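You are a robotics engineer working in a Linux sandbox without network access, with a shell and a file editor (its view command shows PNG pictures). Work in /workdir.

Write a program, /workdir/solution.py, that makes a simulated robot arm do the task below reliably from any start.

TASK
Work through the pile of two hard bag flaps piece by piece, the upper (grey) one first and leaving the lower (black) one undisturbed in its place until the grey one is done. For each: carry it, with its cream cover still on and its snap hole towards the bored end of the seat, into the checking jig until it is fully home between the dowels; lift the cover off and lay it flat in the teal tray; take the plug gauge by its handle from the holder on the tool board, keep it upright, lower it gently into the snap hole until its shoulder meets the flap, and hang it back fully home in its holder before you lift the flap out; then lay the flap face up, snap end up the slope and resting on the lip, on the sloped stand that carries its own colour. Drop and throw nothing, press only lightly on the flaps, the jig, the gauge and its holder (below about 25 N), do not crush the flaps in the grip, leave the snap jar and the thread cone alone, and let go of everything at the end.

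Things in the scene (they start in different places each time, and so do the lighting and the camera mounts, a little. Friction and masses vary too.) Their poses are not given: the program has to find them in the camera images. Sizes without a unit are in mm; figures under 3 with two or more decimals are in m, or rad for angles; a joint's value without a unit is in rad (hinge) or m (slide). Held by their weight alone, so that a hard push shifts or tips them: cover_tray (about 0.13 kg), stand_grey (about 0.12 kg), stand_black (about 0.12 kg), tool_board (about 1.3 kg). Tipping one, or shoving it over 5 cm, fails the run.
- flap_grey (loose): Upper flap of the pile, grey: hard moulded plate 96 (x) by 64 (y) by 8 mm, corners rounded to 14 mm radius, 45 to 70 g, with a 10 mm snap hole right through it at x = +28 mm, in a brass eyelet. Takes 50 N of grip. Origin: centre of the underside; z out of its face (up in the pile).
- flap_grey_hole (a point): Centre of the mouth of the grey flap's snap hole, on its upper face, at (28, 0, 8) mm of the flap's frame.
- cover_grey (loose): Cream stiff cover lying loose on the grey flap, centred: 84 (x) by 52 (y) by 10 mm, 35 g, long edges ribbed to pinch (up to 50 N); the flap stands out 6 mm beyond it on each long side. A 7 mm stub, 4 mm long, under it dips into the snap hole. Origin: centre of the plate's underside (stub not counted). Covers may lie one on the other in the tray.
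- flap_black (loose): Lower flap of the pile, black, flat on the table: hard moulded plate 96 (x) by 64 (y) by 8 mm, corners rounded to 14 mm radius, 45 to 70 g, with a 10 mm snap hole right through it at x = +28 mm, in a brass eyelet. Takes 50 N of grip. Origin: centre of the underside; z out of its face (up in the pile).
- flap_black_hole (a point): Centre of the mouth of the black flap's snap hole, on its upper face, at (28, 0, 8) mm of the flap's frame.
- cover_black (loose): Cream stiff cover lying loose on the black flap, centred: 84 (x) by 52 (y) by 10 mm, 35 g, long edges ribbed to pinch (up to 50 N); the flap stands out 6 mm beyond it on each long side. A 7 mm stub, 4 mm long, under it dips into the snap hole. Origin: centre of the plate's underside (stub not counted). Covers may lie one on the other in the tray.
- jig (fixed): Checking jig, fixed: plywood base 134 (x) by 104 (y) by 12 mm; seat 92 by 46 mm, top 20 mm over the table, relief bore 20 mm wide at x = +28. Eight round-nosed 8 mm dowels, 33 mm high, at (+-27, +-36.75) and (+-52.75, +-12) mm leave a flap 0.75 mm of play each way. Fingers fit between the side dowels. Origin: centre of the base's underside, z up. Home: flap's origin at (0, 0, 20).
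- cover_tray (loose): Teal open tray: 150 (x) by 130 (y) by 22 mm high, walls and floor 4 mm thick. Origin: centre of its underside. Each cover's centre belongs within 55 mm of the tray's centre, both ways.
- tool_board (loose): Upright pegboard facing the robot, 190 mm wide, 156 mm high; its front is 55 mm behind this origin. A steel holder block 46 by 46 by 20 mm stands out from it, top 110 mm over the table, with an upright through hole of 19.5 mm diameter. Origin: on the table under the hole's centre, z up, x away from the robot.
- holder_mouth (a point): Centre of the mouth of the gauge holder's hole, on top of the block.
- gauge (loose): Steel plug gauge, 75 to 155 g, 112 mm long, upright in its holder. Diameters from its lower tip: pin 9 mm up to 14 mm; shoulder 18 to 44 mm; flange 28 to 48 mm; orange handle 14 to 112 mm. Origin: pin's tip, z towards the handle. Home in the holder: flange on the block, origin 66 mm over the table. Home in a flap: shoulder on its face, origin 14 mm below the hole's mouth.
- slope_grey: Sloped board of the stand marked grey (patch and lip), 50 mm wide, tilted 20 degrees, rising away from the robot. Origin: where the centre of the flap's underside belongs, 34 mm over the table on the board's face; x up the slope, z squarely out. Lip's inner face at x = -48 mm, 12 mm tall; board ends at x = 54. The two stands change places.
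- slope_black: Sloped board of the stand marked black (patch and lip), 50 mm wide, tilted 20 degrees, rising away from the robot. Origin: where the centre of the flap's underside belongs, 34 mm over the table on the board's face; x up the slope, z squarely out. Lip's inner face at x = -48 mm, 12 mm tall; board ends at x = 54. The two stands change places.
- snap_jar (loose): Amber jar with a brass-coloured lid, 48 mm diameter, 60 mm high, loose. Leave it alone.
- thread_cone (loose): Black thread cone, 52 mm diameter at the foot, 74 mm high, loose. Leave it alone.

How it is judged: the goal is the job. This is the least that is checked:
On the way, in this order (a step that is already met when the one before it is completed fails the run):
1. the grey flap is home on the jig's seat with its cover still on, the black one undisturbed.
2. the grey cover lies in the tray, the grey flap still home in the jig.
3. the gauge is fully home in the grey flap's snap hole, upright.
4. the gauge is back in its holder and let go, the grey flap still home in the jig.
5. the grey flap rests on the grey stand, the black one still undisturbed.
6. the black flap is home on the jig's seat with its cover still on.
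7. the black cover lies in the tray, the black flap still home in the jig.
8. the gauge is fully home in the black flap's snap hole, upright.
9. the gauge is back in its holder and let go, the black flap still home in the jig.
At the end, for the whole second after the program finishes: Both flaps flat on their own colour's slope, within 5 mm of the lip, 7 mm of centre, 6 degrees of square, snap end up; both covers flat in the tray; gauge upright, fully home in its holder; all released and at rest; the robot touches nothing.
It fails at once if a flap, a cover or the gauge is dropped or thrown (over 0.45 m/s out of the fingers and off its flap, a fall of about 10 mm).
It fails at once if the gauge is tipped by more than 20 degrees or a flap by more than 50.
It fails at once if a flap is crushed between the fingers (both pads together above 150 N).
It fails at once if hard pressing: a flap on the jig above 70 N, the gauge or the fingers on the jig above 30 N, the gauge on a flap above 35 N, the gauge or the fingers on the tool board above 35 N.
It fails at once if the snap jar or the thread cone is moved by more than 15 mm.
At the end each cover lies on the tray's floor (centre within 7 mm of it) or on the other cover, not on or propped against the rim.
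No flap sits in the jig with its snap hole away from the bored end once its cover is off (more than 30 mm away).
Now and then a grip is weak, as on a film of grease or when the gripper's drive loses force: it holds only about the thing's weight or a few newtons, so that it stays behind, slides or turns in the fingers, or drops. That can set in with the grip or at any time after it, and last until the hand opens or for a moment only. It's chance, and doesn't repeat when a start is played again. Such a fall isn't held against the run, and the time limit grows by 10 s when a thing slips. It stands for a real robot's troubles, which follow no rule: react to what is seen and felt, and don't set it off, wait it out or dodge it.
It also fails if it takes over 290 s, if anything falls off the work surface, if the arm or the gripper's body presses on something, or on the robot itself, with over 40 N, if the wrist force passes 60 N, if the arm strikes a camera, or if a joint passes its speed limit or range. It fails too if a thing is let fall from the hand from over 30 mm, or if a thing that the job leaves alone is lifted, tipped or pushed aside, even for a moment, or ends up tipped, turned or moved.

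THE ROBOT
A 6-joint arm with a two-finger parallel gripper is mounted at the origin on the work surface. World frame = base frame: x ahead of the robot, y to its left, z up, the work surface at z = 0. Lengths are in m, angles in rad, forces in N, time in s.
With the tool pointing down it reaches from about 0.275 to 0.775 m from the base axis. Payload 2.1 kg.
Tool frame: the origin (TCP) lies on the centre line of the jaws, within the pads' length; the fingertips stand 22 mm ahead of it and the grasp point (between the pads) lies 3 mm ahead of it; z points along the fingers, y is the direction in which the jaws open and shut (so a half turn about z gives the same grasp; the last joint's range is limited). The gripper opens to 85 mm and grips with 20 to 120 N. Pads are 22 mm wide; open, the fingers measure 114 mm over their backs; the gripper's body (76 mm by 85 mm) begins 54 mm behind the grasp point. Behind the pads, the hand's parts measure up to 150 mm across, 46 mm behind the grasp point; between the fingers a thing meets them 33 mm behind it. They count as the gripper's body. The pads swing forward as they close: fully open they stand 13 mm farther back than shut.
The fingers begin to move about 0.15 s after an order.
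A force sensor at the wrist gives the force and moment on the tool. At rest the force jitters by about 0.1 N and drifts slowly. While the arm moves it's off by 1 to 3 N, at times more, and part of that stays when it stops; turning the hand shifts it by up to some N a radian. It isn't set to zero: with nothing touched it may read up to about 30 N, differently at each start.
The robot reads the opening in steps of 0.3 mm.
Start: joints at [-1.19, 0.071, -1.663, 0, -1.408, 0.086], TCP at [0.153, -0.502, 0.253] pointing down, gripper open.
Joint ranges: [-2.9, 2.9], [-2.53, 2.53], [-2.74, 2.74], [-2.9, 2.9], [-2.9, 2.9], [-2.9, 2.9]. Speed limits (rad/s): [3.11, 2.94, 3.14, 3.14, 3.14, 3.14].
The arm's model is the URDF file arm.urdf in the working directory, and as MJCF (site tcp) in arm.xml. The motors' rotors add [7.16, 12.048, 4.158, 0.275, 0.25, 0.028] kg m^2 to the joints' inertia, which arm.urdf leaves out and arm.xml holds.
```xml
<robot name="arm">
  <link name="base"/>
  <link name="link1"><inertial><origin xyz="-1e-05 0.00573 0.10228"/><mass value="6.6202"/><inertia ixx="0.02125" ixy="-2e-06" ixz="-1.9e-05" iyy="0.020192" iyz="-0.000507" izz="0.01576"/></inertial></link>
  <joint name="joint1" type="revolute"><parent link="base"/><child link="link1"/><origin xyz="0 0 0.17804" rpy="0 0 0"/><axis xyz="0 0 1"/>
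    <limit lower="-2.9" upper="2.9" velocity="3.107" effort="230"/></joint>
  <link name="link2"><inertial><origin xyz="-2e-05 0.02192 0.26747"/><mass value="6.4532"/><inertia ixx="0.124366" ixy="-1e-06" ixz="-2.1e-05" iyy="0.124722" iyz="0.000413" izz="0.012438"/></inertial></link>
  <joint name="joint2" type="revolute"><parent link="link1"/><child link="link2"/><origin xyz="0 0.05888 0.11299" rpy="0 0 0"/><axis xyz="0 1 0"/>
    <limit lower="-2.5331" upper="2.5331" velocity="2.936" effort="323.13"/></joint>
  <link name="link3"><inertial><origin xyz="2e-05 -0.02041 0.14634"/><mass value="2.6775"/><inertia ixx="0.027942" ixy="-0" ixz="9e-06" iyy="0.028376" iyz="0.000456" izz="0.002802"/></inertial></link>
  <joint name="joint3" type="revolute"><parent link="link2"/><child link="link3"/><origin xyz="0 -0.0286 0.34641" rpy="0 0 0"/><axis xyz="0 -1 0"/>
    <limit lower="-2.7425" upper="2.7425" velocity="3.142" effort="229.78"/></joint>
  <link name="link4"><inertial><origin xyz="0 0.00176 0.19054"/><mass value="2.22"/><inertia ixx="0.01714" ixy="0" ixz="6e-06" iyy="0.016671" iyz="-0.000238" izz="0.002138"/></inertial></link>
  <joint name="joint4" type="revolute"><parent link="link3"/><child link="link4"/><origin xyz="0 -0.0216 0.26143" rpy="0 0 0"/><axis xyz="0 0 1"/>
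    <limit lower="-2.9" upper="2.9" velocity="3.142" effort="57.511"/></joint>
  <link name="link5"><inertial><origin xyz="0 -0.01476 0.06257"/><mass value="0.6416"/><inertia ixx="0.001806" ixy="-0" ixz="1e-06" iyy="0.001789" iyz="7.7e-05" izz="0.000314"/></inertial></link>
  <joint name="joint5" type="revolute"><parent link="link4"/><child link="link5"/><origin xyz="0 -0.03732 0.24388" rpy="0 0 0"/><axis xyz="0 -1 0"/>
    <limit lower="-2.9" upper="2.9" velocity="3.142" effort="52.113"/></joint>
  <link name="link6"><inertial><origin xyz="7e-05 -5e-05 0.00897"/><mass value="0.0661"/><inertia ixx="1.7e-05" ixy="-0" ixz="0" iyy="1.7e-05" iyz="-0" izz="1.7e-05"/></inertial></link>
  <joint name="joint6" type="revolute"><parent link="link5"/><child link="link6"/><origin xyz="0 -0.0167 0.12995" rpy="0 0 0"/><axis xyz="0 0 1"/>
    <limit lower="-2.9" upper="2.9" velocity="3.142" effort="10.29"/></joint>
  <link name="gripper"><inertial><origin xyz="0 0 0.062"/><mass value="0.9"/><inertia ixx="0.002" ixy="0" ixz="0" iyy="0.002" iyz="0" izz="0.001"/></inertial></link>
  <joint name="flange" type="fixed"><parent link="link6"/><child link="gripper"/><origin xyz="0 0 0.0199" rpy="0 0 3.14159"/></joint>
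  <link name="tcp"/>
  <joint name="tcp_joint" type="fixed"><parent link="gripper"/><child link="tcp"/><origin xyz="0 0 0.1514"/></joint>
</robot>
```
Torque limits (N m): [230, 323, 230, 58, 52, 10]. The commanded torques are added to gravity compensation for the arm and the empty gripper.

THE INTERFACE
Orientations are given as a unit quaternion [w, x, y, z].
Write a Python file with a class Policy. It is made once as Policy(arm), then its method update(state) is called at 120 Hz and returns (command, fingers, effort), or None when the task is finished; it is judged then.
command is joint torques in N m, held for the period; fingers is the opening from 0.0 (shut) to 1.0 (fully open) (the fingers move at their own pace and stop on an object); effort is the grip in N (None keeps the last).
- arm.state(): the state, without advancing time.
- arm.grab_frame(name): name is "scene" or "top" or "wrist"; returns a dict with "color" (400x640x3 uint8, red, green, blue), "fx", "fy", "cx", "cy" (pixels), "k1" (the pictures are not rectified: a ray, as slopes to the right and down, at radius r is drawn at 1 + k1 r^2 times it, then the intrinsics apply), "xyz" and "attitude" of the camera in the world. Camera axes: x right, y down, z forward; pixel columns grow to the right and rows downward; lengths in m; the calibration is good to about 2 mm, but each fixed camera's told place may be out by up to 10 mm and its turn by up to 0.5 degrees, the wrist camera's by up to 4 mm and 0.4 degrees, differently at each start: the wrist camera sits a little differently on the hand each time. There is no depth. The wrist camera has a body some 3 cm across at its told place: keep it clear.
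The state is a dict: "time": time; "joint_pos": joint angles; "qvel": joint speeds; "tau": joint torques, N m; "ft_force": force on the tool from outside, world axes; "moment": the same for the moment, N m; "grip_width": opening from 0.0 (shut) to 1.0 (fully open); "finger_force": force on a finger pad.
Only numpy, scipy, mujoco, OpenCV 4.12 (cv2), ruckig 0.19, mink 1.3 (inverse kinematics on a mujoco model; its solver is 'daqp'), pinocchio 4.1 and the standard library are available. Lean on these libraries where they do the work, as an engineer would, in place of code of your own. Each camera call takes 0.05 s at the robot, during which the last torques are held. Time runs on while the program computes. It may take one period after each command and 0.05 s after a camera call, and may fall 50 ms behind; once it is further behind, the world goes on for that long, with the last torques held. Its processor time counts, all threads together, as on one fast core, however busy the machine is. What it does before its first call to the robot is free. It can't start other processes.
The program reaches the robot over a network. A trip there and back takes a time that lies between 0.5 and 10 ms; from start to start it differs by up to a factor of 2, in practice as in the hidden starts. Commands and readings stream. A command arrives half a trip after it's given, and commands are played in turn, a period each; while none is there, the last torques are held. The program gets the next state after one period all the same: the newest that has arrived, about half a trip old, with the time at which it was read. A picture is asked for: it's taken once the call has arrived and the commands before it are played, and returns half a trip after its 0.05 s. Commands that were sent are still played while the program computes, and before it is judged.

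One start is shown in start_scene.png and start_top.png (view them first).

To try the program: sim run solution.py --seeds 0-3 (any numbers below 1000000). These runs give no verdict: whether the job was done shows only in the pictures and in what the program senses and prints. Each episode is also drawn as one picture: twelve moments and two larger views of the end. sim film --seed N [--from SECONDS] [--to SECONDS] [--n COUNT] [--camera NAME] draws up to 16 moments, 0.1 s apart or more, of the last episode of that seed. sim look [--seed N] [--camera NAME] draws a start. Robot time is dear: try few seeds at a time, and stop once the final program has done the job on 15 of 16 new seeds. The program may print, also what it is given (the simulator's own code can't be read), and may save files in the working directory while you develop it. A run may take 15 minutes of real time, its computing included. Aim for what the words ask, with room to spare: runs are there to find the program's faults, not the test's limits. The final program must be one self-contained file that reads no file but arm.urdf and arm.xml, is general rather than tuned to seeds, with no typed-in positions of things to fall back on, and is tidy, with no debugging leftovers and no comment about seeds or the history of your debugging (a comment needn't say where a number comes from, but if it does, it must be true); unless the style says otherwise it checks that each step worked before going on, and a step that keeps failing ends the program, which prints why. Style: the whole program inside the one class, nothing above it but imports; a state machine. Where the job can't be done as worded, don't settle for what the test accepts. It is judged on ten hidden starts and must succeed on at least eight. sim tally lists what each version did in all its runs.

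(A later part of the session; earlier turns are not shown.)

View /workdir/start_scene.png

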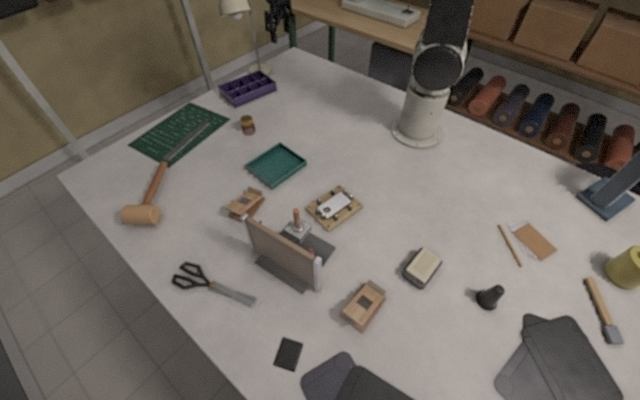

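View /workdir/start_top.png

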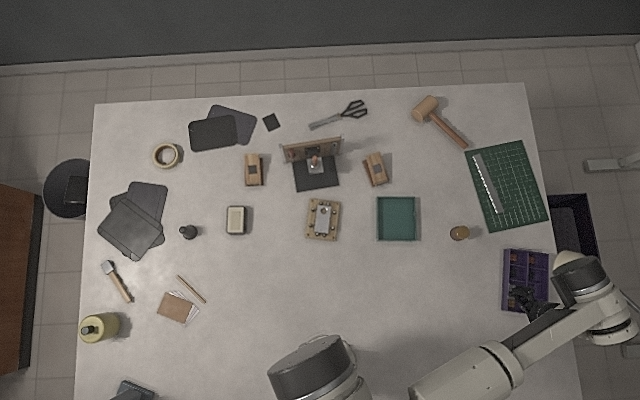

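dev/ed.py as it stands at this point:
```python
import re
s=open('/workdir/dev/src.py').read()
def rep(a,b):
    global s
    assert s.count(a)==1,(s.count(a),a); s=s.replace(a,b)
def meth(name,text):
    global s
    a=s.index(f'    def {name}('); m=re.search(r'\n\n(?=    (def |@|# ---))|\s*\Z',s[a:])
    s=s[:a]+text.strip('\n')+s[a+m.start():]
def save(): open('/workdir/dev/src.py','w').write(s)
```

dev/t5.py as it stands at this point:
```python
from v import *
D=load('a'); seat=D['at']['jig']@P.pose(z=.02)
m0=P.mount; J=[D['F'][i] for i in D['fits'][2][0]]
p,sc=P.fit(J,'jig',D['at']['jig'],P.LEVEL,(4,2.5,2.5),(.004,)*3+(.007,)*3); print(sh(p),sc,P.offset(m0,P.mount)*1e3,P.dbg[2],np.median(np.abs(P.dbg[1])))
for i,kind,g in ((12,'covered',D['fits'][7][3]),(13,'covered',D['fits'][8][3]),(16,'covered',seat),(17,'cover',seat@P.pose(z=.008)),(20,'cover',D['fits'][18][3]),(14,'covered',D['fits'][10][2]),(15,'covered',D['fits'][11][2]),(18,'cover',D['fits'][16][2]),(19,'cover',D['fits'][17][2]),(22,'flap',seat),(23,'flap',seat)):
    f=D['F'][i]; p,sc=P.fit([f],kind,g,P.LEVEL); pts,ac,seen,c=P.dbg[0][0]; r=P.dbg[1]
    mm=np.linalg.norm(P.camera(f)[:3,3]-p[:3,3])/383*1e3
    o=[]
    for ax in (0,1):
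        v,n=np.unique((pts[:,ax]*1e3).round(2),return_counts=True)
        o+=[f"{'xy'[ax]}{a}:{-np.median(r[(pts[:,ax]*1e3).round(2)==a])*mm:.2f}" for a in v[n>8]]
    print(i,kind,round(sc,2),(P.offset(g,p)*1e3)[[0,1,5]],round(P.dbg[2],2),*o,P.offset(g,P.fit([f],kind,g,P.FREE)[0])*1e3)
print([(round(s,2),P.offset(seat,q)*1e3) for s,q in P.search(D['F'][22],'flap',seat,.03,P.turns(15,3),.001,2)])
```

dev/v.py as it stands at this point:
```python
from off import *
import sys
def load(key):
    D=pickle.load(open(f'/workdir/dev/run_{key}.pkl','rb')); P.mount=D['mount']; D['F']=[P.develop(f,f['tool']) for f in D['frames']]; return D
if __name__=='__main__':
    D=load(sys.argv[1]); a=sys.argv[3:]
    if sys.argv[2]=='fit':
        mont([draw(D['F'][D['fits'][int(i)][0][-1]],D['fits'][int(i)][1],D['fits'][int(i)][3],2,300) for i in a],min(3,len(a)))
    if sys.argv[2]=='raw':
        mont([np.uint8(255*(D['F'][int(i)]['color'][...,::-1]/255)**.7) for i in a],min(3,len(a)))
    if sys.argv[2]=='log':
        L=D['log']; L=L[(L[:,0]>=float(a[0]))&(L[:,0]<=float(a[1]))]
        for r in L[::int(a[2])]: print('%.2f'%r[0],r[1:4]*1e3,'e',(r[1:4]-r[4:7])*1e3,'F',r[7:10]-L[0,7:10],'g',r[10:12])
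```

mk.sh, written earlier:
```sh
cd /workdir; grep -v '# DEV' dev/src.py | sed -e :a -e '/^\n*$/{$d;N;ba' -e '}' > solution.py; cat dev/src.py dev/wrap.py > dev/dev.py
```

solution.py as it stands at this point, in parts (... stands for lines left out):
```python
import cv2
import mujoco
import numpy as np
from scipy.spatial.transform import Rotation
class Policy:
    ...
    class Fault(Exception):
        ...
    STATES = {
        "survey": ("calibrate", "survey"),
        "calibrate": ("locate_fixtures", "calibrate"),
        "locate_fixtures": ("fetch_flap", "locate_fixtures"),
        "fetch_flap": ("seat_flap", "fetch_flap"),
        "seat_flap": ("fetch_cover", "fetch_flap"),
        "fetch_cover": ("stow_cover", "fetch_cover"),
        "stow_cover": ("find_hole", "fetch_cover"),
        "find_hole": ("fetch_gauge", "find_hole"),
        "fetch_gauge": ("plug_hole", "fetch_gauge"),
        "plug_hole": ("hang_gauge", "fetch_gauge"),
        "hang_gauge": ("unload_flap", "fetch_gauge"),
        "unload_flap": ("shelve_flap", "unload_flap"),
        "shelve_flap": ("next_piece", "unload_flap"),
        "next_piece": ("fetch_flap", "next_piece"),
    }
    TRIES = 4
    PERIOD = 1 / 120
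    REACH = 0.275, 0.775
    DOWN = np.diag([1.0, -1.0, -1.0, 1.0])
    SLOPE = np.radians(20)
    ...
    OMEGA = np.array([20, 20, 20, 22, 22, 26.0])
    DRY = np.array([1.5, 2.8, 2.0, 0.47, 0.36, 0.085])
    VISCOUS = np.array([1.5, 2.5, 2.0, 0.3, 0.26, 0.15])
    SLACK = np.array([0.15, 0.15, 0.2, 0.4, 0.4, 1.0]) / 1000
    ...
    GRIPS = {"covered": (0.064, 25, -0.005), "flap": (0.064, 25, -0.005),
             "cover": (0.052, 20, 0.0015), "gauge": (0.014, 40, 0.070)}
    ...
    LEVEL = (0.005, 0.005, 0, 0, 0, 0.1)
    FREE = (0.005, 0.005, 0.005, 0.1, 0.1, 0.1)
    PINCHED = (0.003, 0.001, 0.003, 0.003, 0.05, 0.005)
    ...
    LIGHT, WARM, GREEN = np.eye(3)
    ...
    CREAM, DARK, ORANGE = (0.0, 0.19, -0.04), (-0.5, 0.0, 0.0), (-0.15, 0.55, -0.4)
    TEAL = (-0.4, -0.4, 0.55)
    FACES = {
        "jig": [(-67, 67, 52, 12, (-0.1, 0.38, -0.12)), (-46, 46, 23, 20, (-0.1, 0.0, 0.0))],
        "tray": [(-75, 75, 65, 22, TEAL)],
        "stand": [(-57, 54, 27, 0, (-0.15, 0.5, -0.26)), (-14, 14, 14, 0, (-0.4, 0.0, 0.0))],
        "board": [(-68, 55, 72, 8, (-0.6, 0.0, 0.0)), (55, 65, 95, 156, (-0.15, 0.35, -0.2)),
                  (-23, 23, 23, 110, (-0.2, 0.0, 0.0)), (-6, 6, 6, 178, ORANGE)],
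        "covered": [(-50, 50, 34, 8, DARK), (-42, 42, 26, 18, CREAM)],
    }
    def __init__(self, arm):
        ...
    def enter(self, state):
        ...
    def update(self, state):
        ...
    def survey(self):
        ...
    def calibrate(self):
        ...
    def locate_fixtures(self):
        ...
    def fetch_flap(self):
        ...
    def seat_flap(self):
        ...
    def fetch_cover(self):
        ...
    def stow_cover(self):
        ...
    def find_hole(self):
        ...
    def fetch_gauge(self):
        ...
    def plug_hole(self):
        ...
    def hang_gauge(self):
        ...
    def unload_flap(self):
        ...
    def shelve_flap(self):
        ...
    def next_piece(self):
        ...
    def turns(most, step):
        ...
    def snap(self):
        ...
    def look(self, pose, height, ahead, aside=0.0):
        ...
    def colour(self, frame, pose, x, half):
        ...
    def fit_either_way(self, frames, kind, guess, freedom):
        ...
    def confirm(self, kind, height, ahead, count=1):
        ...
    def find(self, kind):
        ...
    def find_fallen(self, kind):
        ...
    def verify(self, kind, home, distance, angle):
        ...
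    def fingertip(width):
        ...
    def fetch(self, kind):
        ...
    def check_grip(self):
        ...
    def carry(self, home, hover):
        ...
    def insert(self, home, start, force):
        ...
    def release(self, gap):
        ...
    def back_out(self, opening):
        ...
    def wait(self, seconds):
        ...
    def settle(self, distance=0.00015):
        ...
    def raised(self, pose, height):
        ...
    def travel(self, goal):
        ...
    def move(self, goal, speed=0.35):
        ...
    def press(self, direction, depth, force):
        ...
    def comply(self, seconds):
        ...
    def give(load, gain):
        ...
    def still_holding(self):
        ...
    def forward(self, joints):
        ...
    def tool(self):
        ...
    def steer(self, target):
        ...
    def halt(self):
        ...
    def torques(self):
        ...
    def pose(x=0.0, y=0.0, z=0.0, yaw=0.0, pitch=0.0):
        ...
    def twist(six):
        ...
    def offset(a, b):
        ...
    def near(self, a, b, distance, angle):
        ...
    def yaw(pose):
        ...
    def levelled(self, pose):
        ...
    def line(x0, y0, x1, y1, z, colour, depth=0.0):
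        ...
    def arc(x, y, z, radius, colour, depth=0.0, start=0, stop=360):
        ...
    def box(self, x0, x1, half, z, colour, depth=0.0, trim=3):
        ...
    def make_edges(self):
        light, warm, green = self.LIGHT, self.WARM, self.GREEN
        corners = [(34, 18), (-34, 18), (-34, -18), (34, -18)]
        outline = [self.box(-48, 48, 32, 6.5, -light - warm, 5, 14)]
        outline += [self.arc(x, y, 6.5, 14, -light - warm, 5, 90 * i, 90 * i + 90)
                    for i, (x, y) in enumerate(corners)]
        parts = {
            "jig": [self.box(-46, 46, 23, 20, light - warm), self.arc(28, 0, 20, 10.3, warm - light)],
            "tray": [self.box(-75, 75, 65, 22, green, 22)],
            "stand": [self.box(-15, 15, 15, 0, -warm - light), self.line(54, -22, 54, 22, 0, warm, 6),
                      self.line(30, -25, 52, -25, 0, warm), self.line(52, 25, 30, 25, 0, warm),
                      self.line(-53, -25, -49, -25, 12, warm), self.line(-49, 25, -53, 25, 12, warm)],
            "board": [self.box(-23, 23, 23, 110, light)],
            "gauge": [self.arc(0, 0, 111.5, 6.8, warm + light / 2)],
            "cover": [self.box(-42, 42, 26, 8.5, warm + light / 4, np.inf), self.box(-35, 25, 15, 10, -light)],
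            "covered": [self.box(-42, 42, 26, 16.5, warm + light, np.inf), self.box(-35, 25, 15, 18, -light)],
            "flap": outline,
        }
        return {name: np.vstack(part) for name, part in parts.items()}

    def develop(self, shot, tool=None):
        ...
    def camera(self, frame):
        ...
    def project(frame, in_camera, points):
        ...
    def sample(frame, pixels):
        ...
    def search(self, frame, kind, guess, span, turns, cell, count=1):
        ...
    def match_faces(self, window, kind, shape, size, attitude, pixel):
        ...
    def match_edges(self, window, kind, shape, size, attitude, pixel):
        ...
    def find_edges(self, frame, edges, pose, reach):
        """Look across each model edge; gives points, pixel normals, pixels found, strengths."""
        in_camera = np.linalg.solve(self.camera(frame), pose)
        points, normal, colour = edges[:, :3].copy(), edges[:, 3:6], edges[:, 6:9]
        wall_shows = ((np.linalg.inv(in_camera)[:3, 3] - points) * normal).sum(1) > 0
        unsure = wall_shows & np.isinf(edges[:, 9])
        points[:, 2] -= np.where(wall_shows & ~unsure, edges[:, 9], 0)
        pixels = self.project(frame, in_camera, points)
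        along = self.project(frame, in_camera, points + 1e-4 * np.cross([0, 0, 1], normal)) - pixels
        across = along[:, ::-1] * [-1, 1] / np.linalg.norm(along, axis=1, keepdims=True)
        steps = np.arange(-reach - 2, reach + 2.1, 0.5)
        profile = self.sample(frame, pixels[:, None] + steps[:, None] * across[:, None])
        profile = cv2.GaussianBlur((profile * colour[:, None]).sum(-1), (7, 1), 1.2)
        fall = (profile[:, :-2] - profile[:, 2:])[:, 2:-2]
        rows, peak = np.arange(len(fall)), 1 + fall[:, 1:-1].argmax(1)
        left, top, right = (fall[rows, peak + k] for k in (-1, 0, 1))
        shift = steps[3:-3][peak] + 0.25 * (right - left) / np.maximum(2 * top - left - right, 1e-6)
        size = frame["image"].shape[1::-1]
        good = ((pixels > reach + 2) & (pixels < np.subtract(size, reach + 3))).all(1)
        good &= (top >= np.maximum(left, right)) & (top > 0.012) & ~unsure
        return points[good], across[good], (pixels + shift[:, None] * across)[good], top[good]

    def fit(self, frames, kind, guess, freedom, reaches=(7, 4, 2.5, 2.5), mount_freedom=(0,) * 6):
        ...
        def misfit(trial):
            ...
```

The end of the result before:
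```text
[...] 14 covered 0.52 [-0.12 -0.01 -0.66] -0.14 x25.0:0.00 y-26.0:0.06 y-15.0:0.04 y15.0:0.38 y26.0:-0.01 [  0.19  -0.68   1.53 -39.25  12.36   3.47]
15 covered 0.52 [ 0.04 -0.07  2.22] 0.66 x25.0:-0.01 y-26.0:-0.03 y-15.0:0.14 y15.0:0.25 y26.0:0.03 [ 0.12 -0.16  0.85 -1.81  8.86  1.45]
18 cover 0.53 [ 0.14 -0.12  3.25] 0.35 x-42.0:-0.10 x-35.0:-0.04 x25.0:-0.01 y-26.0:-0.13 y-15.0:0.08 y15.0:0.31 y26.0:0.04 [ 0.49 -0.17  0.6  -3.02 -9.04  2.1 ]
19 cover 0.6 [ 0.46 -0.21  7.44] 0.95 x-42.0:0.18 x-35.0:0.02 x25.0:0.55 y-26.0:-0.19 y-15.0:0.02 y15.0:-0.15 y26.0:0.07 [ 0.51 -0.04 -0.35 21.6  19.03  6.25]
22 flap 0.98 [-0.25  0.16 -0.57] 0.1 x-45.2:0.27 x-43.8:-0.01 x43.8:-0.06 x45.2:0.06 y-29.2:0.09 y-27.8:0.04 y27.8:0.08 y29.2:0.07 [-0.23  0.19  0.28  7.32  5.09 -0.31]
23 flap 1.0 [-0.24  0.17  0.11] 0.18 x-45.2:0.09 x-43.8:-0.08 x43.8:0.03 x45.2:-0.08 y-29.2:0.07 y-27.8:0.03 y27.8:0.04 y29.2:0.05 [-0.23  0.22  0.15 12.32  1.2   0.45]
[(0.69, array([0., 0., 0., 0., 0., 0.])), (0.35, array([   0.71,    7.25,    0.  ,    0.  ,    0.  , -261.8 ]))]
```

```bash
cd /workdir/dev; python3 - <<'E'
from ed import *
rep("""        profile = self.sample(frame, pixels[:, None] + steps[:, None] * across[:, None])
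""","""        track = pixels[:, None] + steps[:, None] * across[:, None]
        profile = sum(self.sample(frame, track + k * across[:, None, ::-1] * [1, -1]) for k in (-1.2, 0, 1.2)) / 3
""")
a=s.index('            "cover": [self.box'); b=s.index('            "flap": eyelet')
rep(s[a:b],'''            # A cover's rounded rim shifts with the lighting, so it gets few samples.
            "cover": [self.box(-42, 42, 26, 8.5, warm + light / 4, np.inf)[::3], self.box(-35, 25, 15, 10, -light)],
            "covered": [self.box(-42, 42, 26, 16.5, warm + light, np.inf)[::3], self.box(-35, 25, 15, 18, -light),
                        self.line(45.2, -16, 45.2, 16, 8, light), self.line(43.8, -16, 43.8, 16, 8, -light)],
''')
rep("trim=12)","trim=13)")
save()
E
python3 t5.py; sh mk.sh; cd ..; time sim run dev/dev.py --seeds 1; tail -n +14 dev/run_0*.txt
```

```text
[479.65 -11.92   0.   -10.43   0.     0.  ] 0.9166666666666666 [-0.01  0.02  0.21  0.14  0.05  0.34] 0.7628096565233713 0.22188648126738547
12 covered 0.96 [ 0.08  0.03 -0.1 ] -0.44 x-42.0:0.39 x-35.0:-0.11 x25.0:0.10 x42.0:-0.08 x43.8:0.09 x45.2:-0.22 y-26.0:-0.03 y-15.0:0.22 y15.0:0.11 y26.0:-0.03 [ -0.02  -0.16  -0.13 -12.19  10.85   0.07]
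13 covered 0.99 [ 0.01  0.06 -0.02] -0.31 x-42.0:0.17 x-35.0:-0.20 x25.0:0.20 x42.0:-0.04 x43.8:0.05 x45.2:-0.28 y-26.0:0.03 y-15.0:0.25 y15.0:0.20 y26.0:-0.25 [ -0.1   -0.16  -0.1  -13.94  14.27   0.1 ]
16 covered 0.89 [-0.1   0.01  0.84] -0.2 x-42.0:0.03 x-35.0:-0.39 x25.0:0.71 x42.0:-0.48 x43.8:0.07 x45.2:-0.22 y-26.0:-0.28 y-15.0:0.21 y15.0:0.07 y26.0:0.17 [-0.21  0.23 -0.23 17.35 35.29  0.92]
17 cover 0.91 [0.05 0.04 0.8 ] -0.01 x-42.0:0.11 x-35.0:-0.05 x25.0:0.06 x42.0:-0.62 y-26.0:-0.08 y-15.0:0.33 y15.0:0.06 y26.0:0.11 [ 0.17  0.2   0.65 26.32 -3.05 -0.18]
20 cover 0.71 [ 0.54 -0.7   0.72] 1.86 x-42.0:0.14 x-35.0:-0.08 x25.0:1.07 x42.0:-1.15 y-26.0:-1.10 y-15.0:-0.04 y15.0:-0.25 y26.0:0.25 [ 0.45  0.06 -1.07 89.79 85.36 -9.4 ]
14 covered 0.67 [-0.13  0.04 -2.71] -0.57 x25.0:0.06 x43.8:0.09 x45.2:-0.34 y-26.0:0.21 y-15.0:0.16 y15.0:0.27 y26.0:0.02 [ -0.33  -0.51   1.64 -24.02  31.25   6.08]
15 covered 0.56 [-0.05 -0.1   2.7 ] 0.36 x25.0:0.07 x43.8:0.00 x45.2:-0.52 y-26.0:-0.01 y-15.0:0.08 y15.0:0.24 y26.0:0.14 [-0.25 -0.11  1.02  1.72 22.03  2.45]
18 cover 0.62 [ 0.11 -0.18  4.94] 0.15 x-35.0:-0.02 x25.0:-0.00 y-26.0:-0.13 y-15.0:0.06 y15.0:0.28 y26.0:0.06 [  0.67  -0.21   0.93  -0.47 -12.78   3.52]
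19 cover 0.71 [ 0.84 -0.24  8.1 ] 0.82 x-35.0:0.35 x25.0:0.12 y-26.0:-0.24 y-15.0:-0.02 y15.0:-0.14 y26.0:0.13 [ 0.35 -0.12 -0.59 15.62 22.12  5.67]
22 flap 0.98 [-0.22  0.14 -0.85] 0.16 x-45.2:0.24 x-43.8:-0.01 x43.8:-0.01 x45.2:-0.01 y-29.2:0.08 y-27.8:0.03 y27.8:0.08 y29.2:0.06 [-0.22  0.2   0.28 14.27  5.   -0.25]
23 flap 1.0 [-0.25  0.16  0.15] 0.2 x-45.2:0.08 x-43.8:-0.08 x43.8:0.01 x45.2:-0.07 y-29.2:0.05 y-27.8:0.06 y27.8:0.06 y29.2:0.06 [-0.24  0.2   0.16 11.94  1.54  0.54]
[(0.7, array([0., 0., 0., 0., 0., 0.])), (0.36, array([   0.71,    7.25,    0.  ,    0.  ,    0.  , -261.8 ]))]
seed 1: ran (90.42 s, 0.97 s of it while the program computed)
  peaks (forces smoothed over 0.04 s; joint_speed as a share of its limit): {'wrist_N': 17.46, 'joint_speed': 0.75}
  printed:
    key 0.24586
    58.4 s, grey flap, unload_flap: the flap slipped out of the fingers
    85.6 s, black flap, stow_cover: the hand ran into something
    87.4 s, black flap, stow_cover: the hand ran into something
    89.0 s, black flap, stow_cover: the hand ran into something
seed 1 drawn, picture: /workdir/pics/film_31_1.png
1 run
20.46 fit#10 [14] covered 0.65 [465.55 276.94  43.17  18.02   1.39  -0.  ] d [-0.29 -0.06  1.18 -0.07 24.13  0.79]
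20.46 == seat_flap  wall 94
22.19 fit#11 [15] covered 0.59 [479.41 -11.92  42.86 -10.33   0.94   0.02] d [-0.22 -0.16  0.87  0.21 16.52  1.99]
24.18 left [-0.03  0.04  0.05 -0.01  0.06 -0.42]
25.77 fit#12 [16] covered 0.88 [479.54 -11.97  20.05 -10.28   0.    -0.  ] d [-0.07 -0.1  -0.   -0.   -0.    2.93]
25.77 fit#13 [16] covered 0.87 [479.53 -11.65  19.76 -10.33   0.64   1.02] d [-0.06  0.31 -0.3  17.83 11.09 -0.88]
25.77 == fetch_cover  wall 115
26.24 fit#14 [17] cover 0.90 [479.66 -11.95  28.05 -10.35   0.    -0.  ] d [ 0.12  0.04  0.    0.    0.   -1.17]
26.24 fit#15 [17] cover 0.90 [479.74 -11.77  28.4  -10.42  -0.21   1.52] d [ 0.04  0.19  0.34 26.61 -3.81 -1.27]
28.80 fit#16 [18] cover 0.67 [480.06 -12.22  51.06 -10.37  -0.31  -0.  ] d [ 0.56 -0.16  1.02  0.05 -5.76 -0.35]
28.80 == stow_cover  wall 131
30.56 fit#17 [19] cover 0.79 [ 492.37 -260.77   44.33  -81.32   -2.45   -0.01] d [ 0.49 -0.3  -0.03  0.2  13.95  0.54]
32.68 left [-0.04  0.05  0.04  0.01  0.14  0.53]
34.24 fit#18 [20] cover 0.72 [ 494.05 -262.55    6.43  -81.19   -3.26   -0.  ] d [ 0.08  0.03 -0.    0.15 -0.    2.71]
34.24 fit#19 [20] cover 0.83 [ 494.64 -262.13    4.86  -81.66    1.21    4.61] d [ -0.41   0.65  -1.55  80.31  77.72 -11.34]
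35.22    either#20 0.79 [ 494.49 -262.75    6.89  -81.73   -1.49    2.84]
35.22    either#22 0.79 [ 494.53 -262.78    7.06  -81.72   -1.62    2.92]
35.22    either#24 0.79 [ 494.58 -262.83    7.24  -81.7    -1.79    3.01]
35.22    either#26 0.79 [ 494.65 -262.88    7.48  -81.67   -2.01    3.12]
35.22    either#28 0.76 [ 494.73 -262.95    7.76  -81.62   -2.27    3.25]
35.22    either#30 0.26 [ 488.73 -264.32   44.87  -81.19   -0.32  -36.47]
35.22 == find_hole  wall 156
36.69 fit#32 [22] flap 0.99 [479.36 -11.73  20.   -10.42   0.     0.  ] d [-0.33  0.13  0.    0.    0.    0.09]
36.69 fit#33 [22] flap 0.98 [479.39 -11.67  20.38 -10.39  -0.11   0.96] d [ 0.03  0.07  0.38 16.82 -1.94  0.59]
36.69 == fetch_gauge  wall 162
38.24 fit#34 [23] gauge 0.56 [618.36  -0.77  66.     9.01   0.     0.  ] d [-0.34 -0.4   0.    0.    0.    0.04]
42.10 fit#35 [24] gauge 0.67 [618.34  -0.55 120.26   9.01  -0.22  -0.01] d [ 0.04  0.23 -1.6  -0.24 -3.8  -0.  ]
42.10 == plug_hole  wall 188
43.76 fit#36 [25] gauge 0.67 [507.12 -16.54  36.52   8.98  -0.04  -0.01] d [ 0.27  0.22 -1.58 -0.24 -0.68 -0.  ]
46.42 left [ 0.02  0.01 -0.02 -0.01 -0.06 -0.38]
46.42 == hang_gauge  wall 205
48.98 fit#37 [26] gauge 0.72 [618.59  -0.03 120.44   9.04  -0.29  -0.02] d [ 0.02  0.31 -1.68 -0.32 -4.71 -0.  ]
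52.52 left [-0.02 -0.02  0.01 -0.02  0.03  0.45]
54.48 fit#38 [27] gauge 0.53 [618.94   0.39  66.01   9.04   0.    -0.  ] d [-0.55  0.84 -0.   -0.   -0.    0.08]
54.48 == unload_flap  wall 235
56.03 fit#39 [28] flap 0.99 [479.36 -11.74  20.   -10.44   0.     0.  ] d [ 0.   -0.    0.    0.    0.   -0.39]
56.03 fit#40 [28] flap 0.98 [479.39 -11.67  20.3  -10.41  -0.08   0.92] d [ 0.02  0.07  0.3  16.03 -1.37  0.55]
58.43 == unload_flap  wall 268
61.17 fit#41 [30] flap 0.55 [479.32 -12.36  14.    -9.24   0.     0.  ] d [-0.1   0.37  0.    0.    0.   21.05]
61.17 fit#42 [30] flap 0.98 [479.43 -11.64  20.31 -10.41  -0.2    0.84] d [ -0.01   0.73   6.31  14.63  -3.59 -20.48]
62.14    either#43 0.98 [479.43 -11.68  20.3  -10.44  -0.18   0.36]
62.14    either#45 0.99 [479.43 -11.68  20.31 -10.44  -0.17   0.35]
62.14    either#47 0.98 [479.44 -11.68  20.32 -10.44  -0.19   0.36]
62.14    either#49 0.98 [479.44 -11.68  20.34 -10.44  -0.2    0.36]
62.14    either#51 0.98 [479.44 -11.68  20.35 -10.44  -0.21   0.36]
62.14    either#53 0.99 [479.44 -11.68  20.36 -10.44  -0.2    0.37]
65.13 fit#55 [32] flap 0.72 [479.39 -11.66  42.22 -10.43  -0.08   0.38] d [ 0.04 -0.03 -0.06  0.27  1.58  0.61]
65.13 == shelve_flap  wall 296
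67.28 fit#56 [33] flap 0.68 [620.31 223.64  53.41  -0.47 -19.63  -0.01] d [ 0.04 -0.04 -0.    0.23  5.92  0.67]
68.77 left [0.03 0.07 0.53 0.09 0.   0.28]
70.35 fit#57 [34] flap 0.90 [625.41 223.64  34.51  -0.41 -20.    -0.  ] d [ 0.15 -0.12 -0.06  0.47 -0.    1.3 ]
70.35 fit#58 [34] flap 0.90 [625.4  223.64  34.47  -0.41 -19.97   0.01] d [-0.02  0.   -0.04  0.21  0.58  0.04]
70.35 == next_piece  wall 321
70.37 == fetch_flap  wall 321
71.77 fit#59 [35] covered 0.94 [465.96 277.15   0.    18.12   0.     0.  ] d [ 1.06 -0.3   0.    0.    0.    2.45]
71.77 fit#60 [35] covered 0.94 [466.07 276.91   0.49  18.12  -0.15  -1.05] d [  0.03  -0.27   0.49 -18.38  -2.65   0.02]
74.67 fit#61 [36] covered 0.73 [466.24 277.16  42.73  18.    -0.56  -0.  ] d [ 0.38 -0.05  0.83 -0.04 -9.88 -1.96]
74.67 == seat_flap  wall 341
76.41 fit#62 [37] covered 0.63 [479.79 -12.03  42.59 -10.45  -0.24   0.02] d [ 0.18 -0.2   0.6   0.27 -4.1  -0.16]
78.38 left [-0.01  0.04  0.09  0.01 -0.01 -0.42]
79.95 fit#63 [38] covered 0.78 [479.68 -11.97  20.09 -10.46  -0.     0.  ] d [ 1.03  0.1  -0.   -0.   -0.   -0.12]
79.95 fit#64 [38] covered 0.77 [479.68 -11.62  20.05 -10.49   0.63   1.29] d [-0.07  0.34 -0.03 22.51 11.05 -0.72]
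79.95 == fetch_cover  wall 362
80.42 fit#65 [39] cover 0.91 [479.79 -12.    28.09 -10.56  -0.     0.  ] d [ 0.11 -0.01 -0.   -0.   -0.   -1.76]
80.42 fit#66 [39] cover 0.89 [480.07 -11.67  29.07 -10.62   0.12   2.76] d [ 0.22  0.37  0.99 48.16  2.13 -1.22]
82.97 fit#67 [40] cover 0.71 [479.93 -12.29  50.96 -10.55  -0.71   0.  ] d [  0.32  -0.22   0.87   0.13 -12.7    0.08]
82.97 == stow_cover  wall 379
84.82 fit#68 [41] cover 0.82 [ 428.29 -270.72   44.83  -81.23   -2.69    0.03] d [ 0.62 -0.31  0.46  0.36 10.04  2.25]
85.64 == stow_cover  wall 389
86.60 fit#69 [42] cover 0.48 [ 428.23 -270.42   45.69  -81.38    6.06   -0.02] d [  0.34  -0.19   1.3   -0.2  162.81  -0.86]
87.40 == stow_cover  wall 425
88.26 fit#70 [43] cover 0.42 [ 428.05 -269.44   41.04  -81.46   -1.5    -0.02] d [-0.87 -0.07 -3.24 -0.05 30.93 -1.1 ]
89.01 == stow_cover  wall 432

real	7m25.206s
user	0m0.066s
sys	0m0.025s
```

```bash
cd /workdir/dev; cp run_0.24586.pkl run_a.pkl; python3 v.py a log 85.3 85.8 4;echo; python3 v.py a log 57.6 58.5 5; echo;python3 v.py a log 44.4 46.6 14; echo; python3 v.py a log 49.9 52.7 16; python3 - <<'E'
from v import *
D=load('a'); ims=[]
for i,k,sz in ((68,2,300),(69,2,300),(34,5,120),(38,5,120),(35,3,200),(36,3,200)):
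    F=D['fits'][i]; ims.append(draw(D['F'][F[0][-1]],F[1],F[3],k,sz))
mont(ims,3)
E
```

View /workdir/pics/m.png

```text
85.30 [ 428.34 -269.77   50.4 ] e [0.03 0.16 0.75] F [0. 0. 0.] g [51.56  4.08]
85.33 [ 428.33 -269.91   48.4 ] e [0.   0.13 0.75] F [-0.18  0.12 -0.02] g [51.56  4.08]
85.37 [ 428.36 -270.04   46.41] e [0.01 0.12 0.75] F [ 0.4  -0.28  0.14] g [51.56  4.08]
85.40 [ 428.39 -270.17   44.46] e [0.02 0.1  0.74] F [ 0.34 -0.18 -0.46] g [51.56  4.08]
85.43 [ 428.4  -270.26   42.54] e [0.02 0.11 0.69] F [ 0.14 -0.09 -0.27] g [51.56  4.08]
85.47 [ 428.41 -270.36   40.73] e [0.01 0.11 0.64] F [-0.16 -0.02  0.09] g [51.56  4.08]
85.50 [ 428.42 -270.44   39.03] e [0.01 0.12 0.57] F [ 0.57  0.37 -0.45] g [51.56  4.08]
85.53 [ 428.43 -270.52   37.49] e [0.01 0.12 0.51] F [ 0.66  0.36 -0.28] g [51.56  4.08]
85.57 [ 428.44 -270.6    36.13] e [0.01 0.11 0.45] F [ 0.31 -0.06  0.  ] g [51.56  4.08]
85.60 [ 428.44 -270.67   34.94] e [-0.    0.11  0.38] F [ 0.48  0.15 -0.21] g [51.56  4.08]
85.63 [ 428.46 -270.77   34.02] e [0.01 0.06 0.38] F [-0.1   1.13  9.44] g [51.56  8.45]
85.67 [ 428.34 -271.14   33.68] e [-0.11 -0.31 -0.01] F [ 0.14  0.17 15.77] g [52.07  8.26]
85.70 [ 428.43 -271.24   33.91] e [-0.03 -0.41 -0.18] F [0.24 0.49 3.68] g [52.85  1.95]
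85.73 [ 428.37 -271.23   34.64] e [-0.08 -0.4  -0.56] F [ 0.68 -0.24  0.61] g [50.01 21.48]
85.77 [ 428.32 -271.16   36.07] e [-0.14 -0.33 -1.05] F [ 0.04  0.18 -0.17] g [49.75 20.87]
85.80 [ 428.38 -271.09   38.36] e [-0.08 -0.26 -1.49] F [ 0.24  0.44 -0.79] g [49.75 20.84]

57.60 [479.38 -11.73  31.01] e [0.02 0.   0.08] F [0. 0. 0.] g [65.48  0.  ]
57.64 [479.39 -11.74  31.02] e [ 0.03 -0.    0.09] F [-0.03  0.03 -0.13] g [64.7  0. ]
57.68 [479.38 -11.74  31.01] e [ 0.02 -0.    0.08] F [0.16 0.09 0.  ] g [64.19  0.  ]
57.73 [479.36 -11.75  31.01] e [ 0.01 -0.02  0.07] F [ 0.12  0.04 -0.08] g [63.93  0.  ]
57.77 [479.42 -11.74  31.07] e [ 0.07 -0.01  0.09] F [-1.41  0.52  9.08] g [63.42 12.66]
57.81 [479.38 -11.75  31.23] e [ 0.04 -0.03  0.1 ] F [1.51 0.25 3.11] g [62.9  26.55]
57.85 [479.38 -11.75  31.29] e [ 0.04 -0.03  0.12] F [-0.08  0.13 -0.48] g [62.9  27.67]
57.89 [479.38 -11.74  31.27] e [ 0.04 -0.01  0.1 ] F [-0.13  0.32  2.05] g [62.9  27.95]
57.93 [479.38 -11.76  31.26] e [ 0.03 -0.03  0.08] F [-0.13  0.25  2.18] g [62.9  27.94]
57.98 [479.37 -11.74  31.25] e [ 0.02 -0.02  0.06] F [0.1  0.36 1.41] g [62.9 27.9]
58.02 [479.38 -11.73  31.26] e [ 0.04 -0.01  0.06] F [0.21 0.22 1.47] g [62.9  27.89]
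58.06 [479.37 -11.75  31.27] e [ 0.03 -0.03 -0.25] F [-0.26  0.22 -0.53] g [63.42  7.86]
58.10 [479.43 -11.74  31.93] e [ 0.09 -0.02 -0.93] F [-0.32 -0.61 -0.81] g [63.67  2.22]
58.14 [479.39 -11.75  34.  ] e [ 0.05 -0.02 -1.47] F [-0.53 -0.38 -1.07] g [63.67  1.59]
58.18 [479.36 -11.74  37.44] e [ 0.01 -0.02 -1.65] F [-1.1   0.01 -1.07] g [63.67  1.38]
58.23 [479.34 -11.74  41.69] e [-0.   -0.02 -1.52] F [-0.46  0.54 -1.19] g [63.67  0.88]
58.27 [479.36 -11.74  46.02] e [ 0.01 -0.02 -1.14] F [-0.15  0.62 -0.26] g [62.9  0. ]
58.31 [479.37 -11.74  49.7 ] e [ 0.03 -0.02 -0.56] F [-0.36  0.28 -0.15] g [58.  0.]
58.35 [479.4  -11.74  51.86] e [ 0.06 -0.02  0.02] F [-0.32  0.22  0.48] g [56.97  0.  ]
58.39 [479.39 -11.75  52.52] e [ 0.05 -0.03  0.06] F [-0.07 -0.04  0.17] g [56.97  0.  ]
58.43 [479.36 -11.75  52.56] e [ 0.01 -0.03 -0.03] F [-0.26 -0.23 -0.38] g [56.97  0.  ]
58.48 [479.37 -11.73  52.58] e [ 0.03 -0.01 -0.01] F [-0.32 -0.19 -0.29] g [56.97  0.  ]

44.40 [506.81 -16.78 123.36] e [-0.09  0.01 -0.14] F [0. 0. 0.] g [12.89 38.9 ]
44.52 [506.82 -16.79 123.38] e [-0.08  0.01 -0.11] F [ 0.01  0.   -0.03] g [12.89 38.9 ]
44.63 [506.82 -16.79 123.37] e [-0.09  0.   -0.12] F [ 0.02 -0.09 -0.17] g [12.89 38.9 ]
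44.75 [506.92 -16.78 123.19] e [0.01 0.02 0.34] F [-0.03 -0.01 -0.26] g [12.89 38.9 ]
44.87 [506.96 -16.78 122.33] e [0.05 0.02 0.29] F [ 0.16 -0.45 -0.14] g [12.89 38.91]
44.98 [506.88 -16.78 121.37] e [-0.02  0.02  0.15] F [ 0.09 -0.36 -0.38] g [12.89 38.9 ]
45.10 [506.87 -16.77 120.52] e [-0.04  0.02  0.12] F [-0.26 -0.15 -0.32] g [12.89 38.9 ]
45.22 [506.88 -16.79 119.53] e [-0.03  0.01  0.27] F [-0.25 -0.19 -0.1 ] g [12.89 38.9 ]
45.33 [506.87 -16.79 117.64] e [-0.03  0.01  0.22] F [ 0.05  0.15 -0.26] g [12.89 38.9 ]
45.45 [506.87 -16.78 115.78] e [-0.04  0.01  0.23] F [ 0.1  -0.13 -0.1 ] g [12.89 38.9 ]
45.57 [506.88 -16.79 113.93] e [-0.03  0.01  0.24] F [ 0.18 -0.38 -0.34] g [12.89 38.91]
45.68 [506.89 -16.79 112.07] e [-0.02  0.01  0.26] F [ 0.1  -0.36 -0.22] g [12.89 38.9 ]
45.80 [506.88 -16.79 110.19] e [-0.03  0.    0.24] F [ 0.07 -0.18 -0.41] g [12.89 38.9 ]
45.92 [506.86 -16.79 109.03] e [-0.05  0.01  0.12] F [-0.22  0.13  0.03] g [12.89 38.9 ]
46.03 [506.87 -16.79 108.23] e [-0.04  0.01  0.13] F [-0.2   0.06 -0.26] g [12.89 38.9 ]
46.15 [506.89 -16.78 107.42] e [-0.02  0.01  0.15] F [-0.04  0.18 -0.4 ] g [12.89 38.9 ]
46.27 [506.87 -16.78 106.59] e [-0.04  0.01  0.13] F [-0.18 -0.12 -0.19] g [12.89 38.9 ]
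46.38 [506.92 -16.79 106.47] e [0.03 0.   0.  ] F [-0.63  0.01  1.94] g [12.89 39.12]
46.50 [506.93 -16.79 106.49] e [ 0.04  0.   -0.11] F [-0.69 -0.08  1.67] g [12.89 39.07]

49.90 [618.59  -0.35 190.62] e [-0.06 -0.02  0.12] F [0. 0. 0.] g [12.89 38.91]
50.03 [618.6   -0.36 189.7 ] e [-0.05 -0.03  0.13] F [ 0.03  0.37 -0.41] g [12.89 38.9 ]
50.17 [618.61  -0.35 188.78] e [-0.03 -0.02  0.14] F [-0.06  0.11 -0.23] g [12.89 38.9 ]
50.30 [618.61  -0.35 187.77] e [-0.04 -0.02  0.27] F [-0.25  0.12 -0.12] g [12.89 38.9 ]
50.43 [618.63  -0.35 185.66] e [-0.02 -0.02  0.24] F [ 0.1   0.33 -0.12] g [12.89 38.9 ]
50.57 [618.59  -0.35 183.51] e [-0.05 -0.02  0.23] F [-0.1  -0.01  0.09] g [12.89 38.9 ]
50.70 [618.61  -0.35 181.4 ] e [-0.04 -0.02  0.24] F [ 0.    0.15 -0.32] g [12.89 38.9 ]
50.83 [618.6   -0.34 179.25] e [-0.05 -0.01  0.23] F [ 0.19  0.24 -0.26] g [12.89 38.9 ]
50.97 [618.6   -0.35 177.11] e [-0.05 -0.02  0.23] F [ 0.15  0.4  -0.04] g [12.89 38.9 ]
51.10 [618.61  -0.35 174.99] e [-0.04 -0.02  0.24] F [ 0.2   0.37 -0.69] g [12.89 38.9 ]
51.23 [618.62  -0.35 172.87] e [-0.03 -0.02  0.26] F [-0.04  0.29 -0.74] g [12.89 38.91]
51.37 [618.61  -0.35 170.74] e [-0.03 -0.02  0.26] F [ 0.12  0.15 -0.56] g [12.89 38.91]
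51.50 [618.63  -0.35 168.61] e [-0.02 -0.02  0.26] F [ 0.23 -0.06 -0.35] g [12.89 38.91]
51.63 [618.6   -0.36 166.45] e [-0.05 -0.03  0.23] F [ 0.25  0.07 -0.33] g [12.89 38.91]
51.77 [618.62  -0.35 164.33] e [-0.03 -0.02  0.24] F [ 0.04  0.42 -0.46] g [12.89 38.91]
51.90 [618.62  -0.36 162.21] e [-0.03 -0.03  0.26] F [-0.02  0.06 -0.37] g [12.89 38.91]
52.03 [618.6   -0.34 160.92] e [-0.05 -0.01  0.13] F [-0.02  0.09 -0.4 ] g [12.89 38.91]
52.17 [618.61  -0.35 160.  ] e [-0.03 -0.02  0.14] F [-0.03  0.02 -0.58] g [12.89 38.91]
52.30 [618.63  -0.34 159.07] e [-0.02 -0.01  0.14] F [-0.02 -0.07 -0.45] g [12.89 38.91]
52.43 [618.63  -0.35 158.48] e [-0.01 -0.02  0.13] F [-0.7   0.31  5.7 ] g [12.89 39.22]
52.57 [618.64  -0.36 158.51] e [ 0.01 -0.04 -0.03] F [-0.41  0.15  2.18] g [12.89 39.15]
52.70 [618.61  -0.34 158.46] e [-0.01 -0.02 -0.1 ] F [-0.12  0.11  0.28] g [15.21  0.  ]
```

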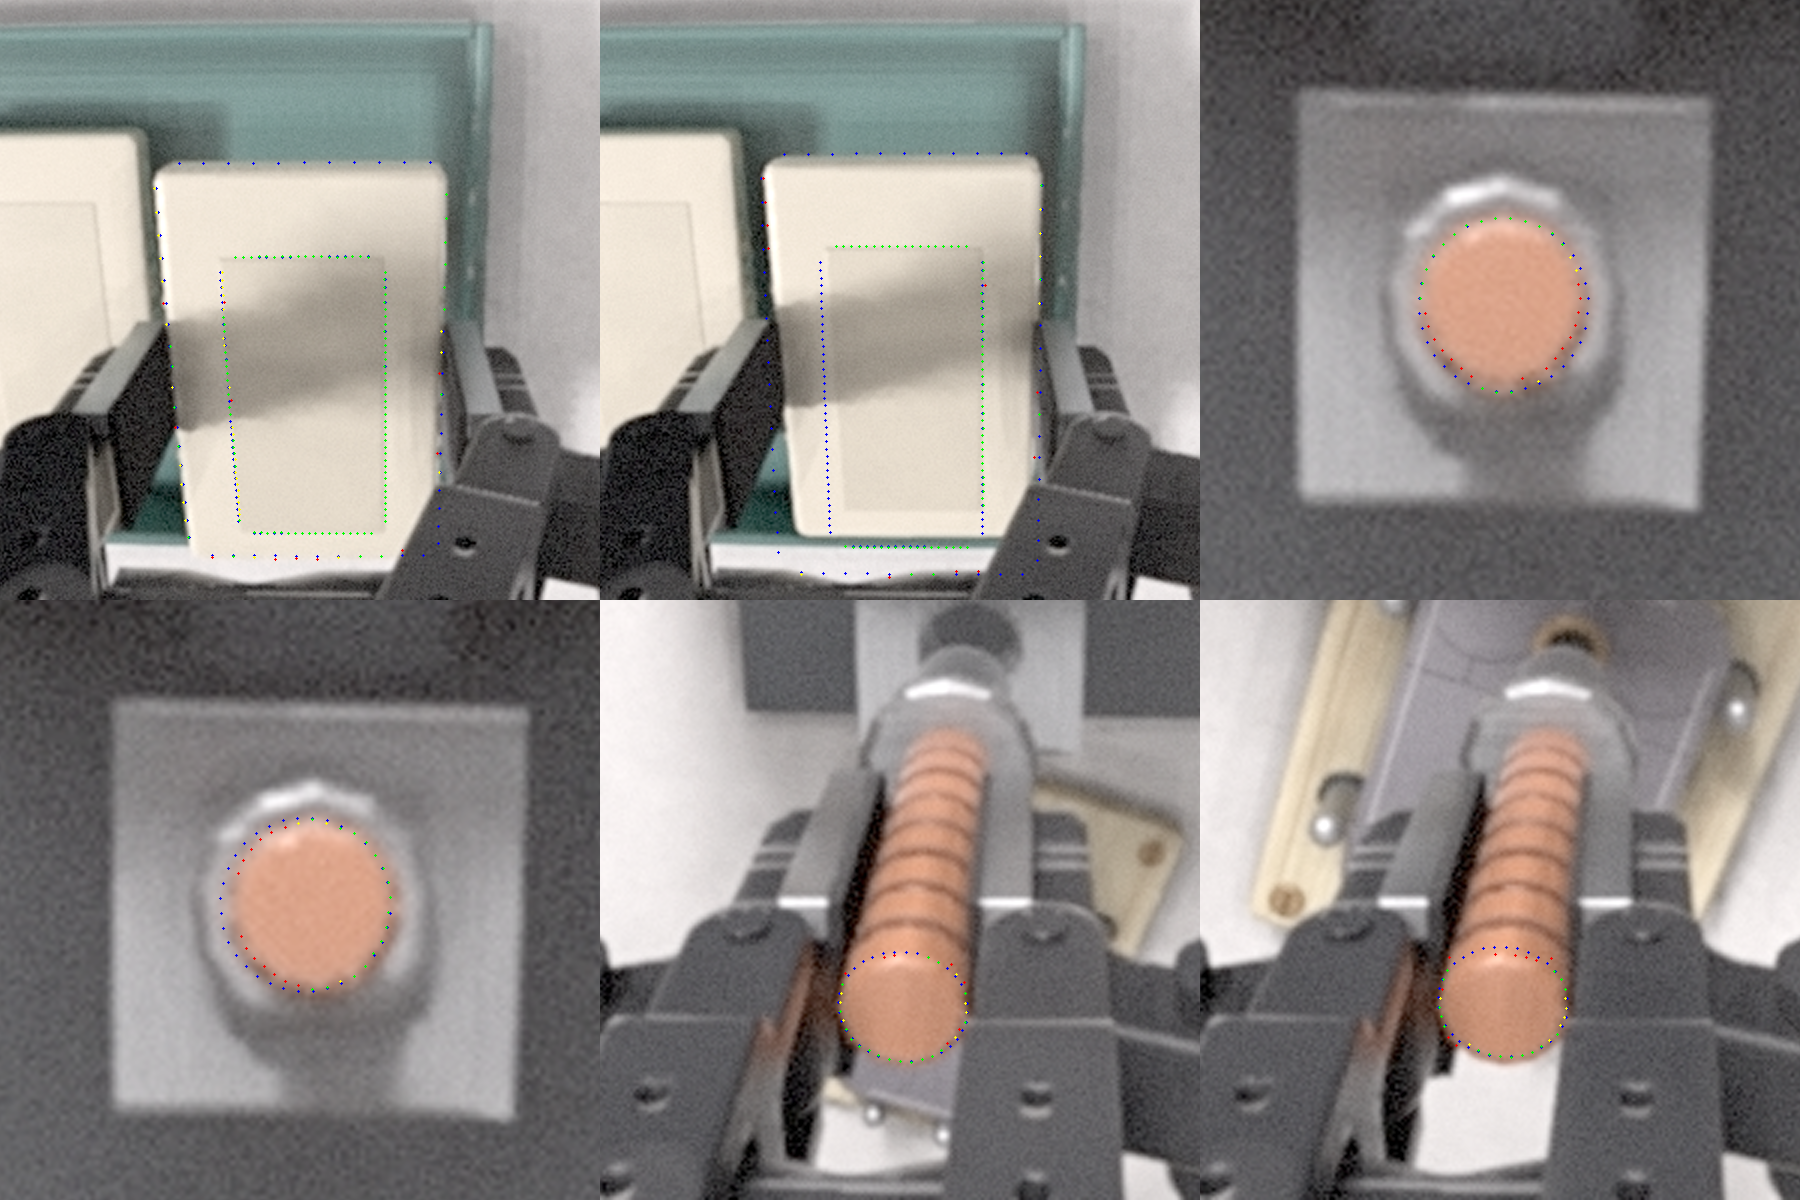

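```bash
cd /workdir/dev; cat > t6.py <<'E'
from v import *
D=load('a'); L,W,G=P.LIGHT,P.WARM,P.GREEN
l=D['log']; w=(l[:,-1]>0)&(l[:,11]<10); print('weak',l[1:,0][np.diff(w.astype(int))!=0])
g=D['fits'][3][3]
for i in (8,23,27):
    p,sc=P.fit([D['F'][i]],'board',g@P.pose(z=-.066),P.LEVEL); print('block',sh(p),sc,P.dbg[2])
for r,c,n in ((6.5,W,'W'),(6.9,W,'W'),(6.5,W+L/2,'W+L/2'),(7,W-L/4,'W-L/4')):
    P.edges['gauge']=P.arc(0,0,111,r,c)
    for i in (8,23,27):
        p,sc=P.fit([D['F'][i]],'gauge',g,P.LEVEL); print(n,r,sh(p)[:2],round(sc,2),round(P.dbg[2],2),np.mean(P.dbg[1]).round(2),np.std(P.dbg[1]).round(2))
for k in (35,36):
    f=D['F'][D['fits'][k][0][0]]; g=D['fits'][k][2]
    z=np.arange(30,116,.25); pr=P.sample(f,P.project(f,np.linalg.solve(P.camera(f),g),np.array([np.c_[z*0+7*np.cos(a),z*0+7*np.sin(a),z] for a in np.linspace(-.6,.4,9)])/1e3)).mean(0)
    print('rings',[z[i] for i in range(8,len(z)-8) if pr[i,0]==pr[i-8:i+9,0].min()]); print(pr[40:100:4,1])
E
python3 t6.py
```

```text
weak [58.04 58.3  82.44 85.72]
block [618.34  -0.75   0.     7.78   0.     0.  ] 0.8392857142857143 1.1866290911430355
block [618.28  -0.74   0.     7.84   0.     0.  ] 0.8214285714285714 1.067897198552704
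block [618.32  -0.74   0.     7.82   0.     0.  ] 0.8214285714285714 1.004573135728442
W 6.5 [618.65  -0.73] 1.0 0.38 -0.24 0.3
W 6.5 [618.68  -0.63] 0.97 0.22 -0.41 0.21
W 6.5 [619.    -0.23] 1.0 0.33 -0.3 0.11
W 6.9 [618.52  -0.43] 0.78 -0.41 0.65 0.54
W 6.9 [618.47  -0.68] 0.89 -0.29 0.56 0.31
W 6.9 [618.79  -0.23] 0.78 -0.2 0.66 0.35
W+L/2 6.5 [618.71  -0.41] 0.83 0.29 -0.3 0.62
W+L/2 6.5 [618.76  -0.59] 0.89 -0.23 0.05 0.71
W+L/2 6.5 [619.1   -0.15] 1.0 -0.09 0.28 0.35
W-L/4 7 [618.44  -0.32] 0.58 -0.11 0.35 1.24
W-L/4 7 [618.72  -0.59] 0.89 -0.13 0.04 0.81
W-L/4 7 [618.89  -0.21] 0.83 0.02 0.15 0.88
rings [np.float64(48.75), np.float64(57.25), np.float64(65.0), np.float64(73.25), np.float64(81.0), np.float64(89.0), np.float64(96.75), np.float64(105.0), np.float64(109.75)]
[0.02 0.02 0.02 0.02 0.02 0.03 0.04 0.06 0.09 0.12 0.16 0.2  0.24 0.26 0.27]
rings [np.float64(47.75), np.float64(57.25), np.float64(65.0), np.float64(73.25), np.float64(81.25), np.float64(89.0), np.float64(96.75), np.float64(105.0), np.float64(109.75)]
[0.02 0.02 0.02 0.03 0.03 0.03 0.05 0.06 0.09 0.13 0.17 0.21 0.24 0.26 0.27]
```

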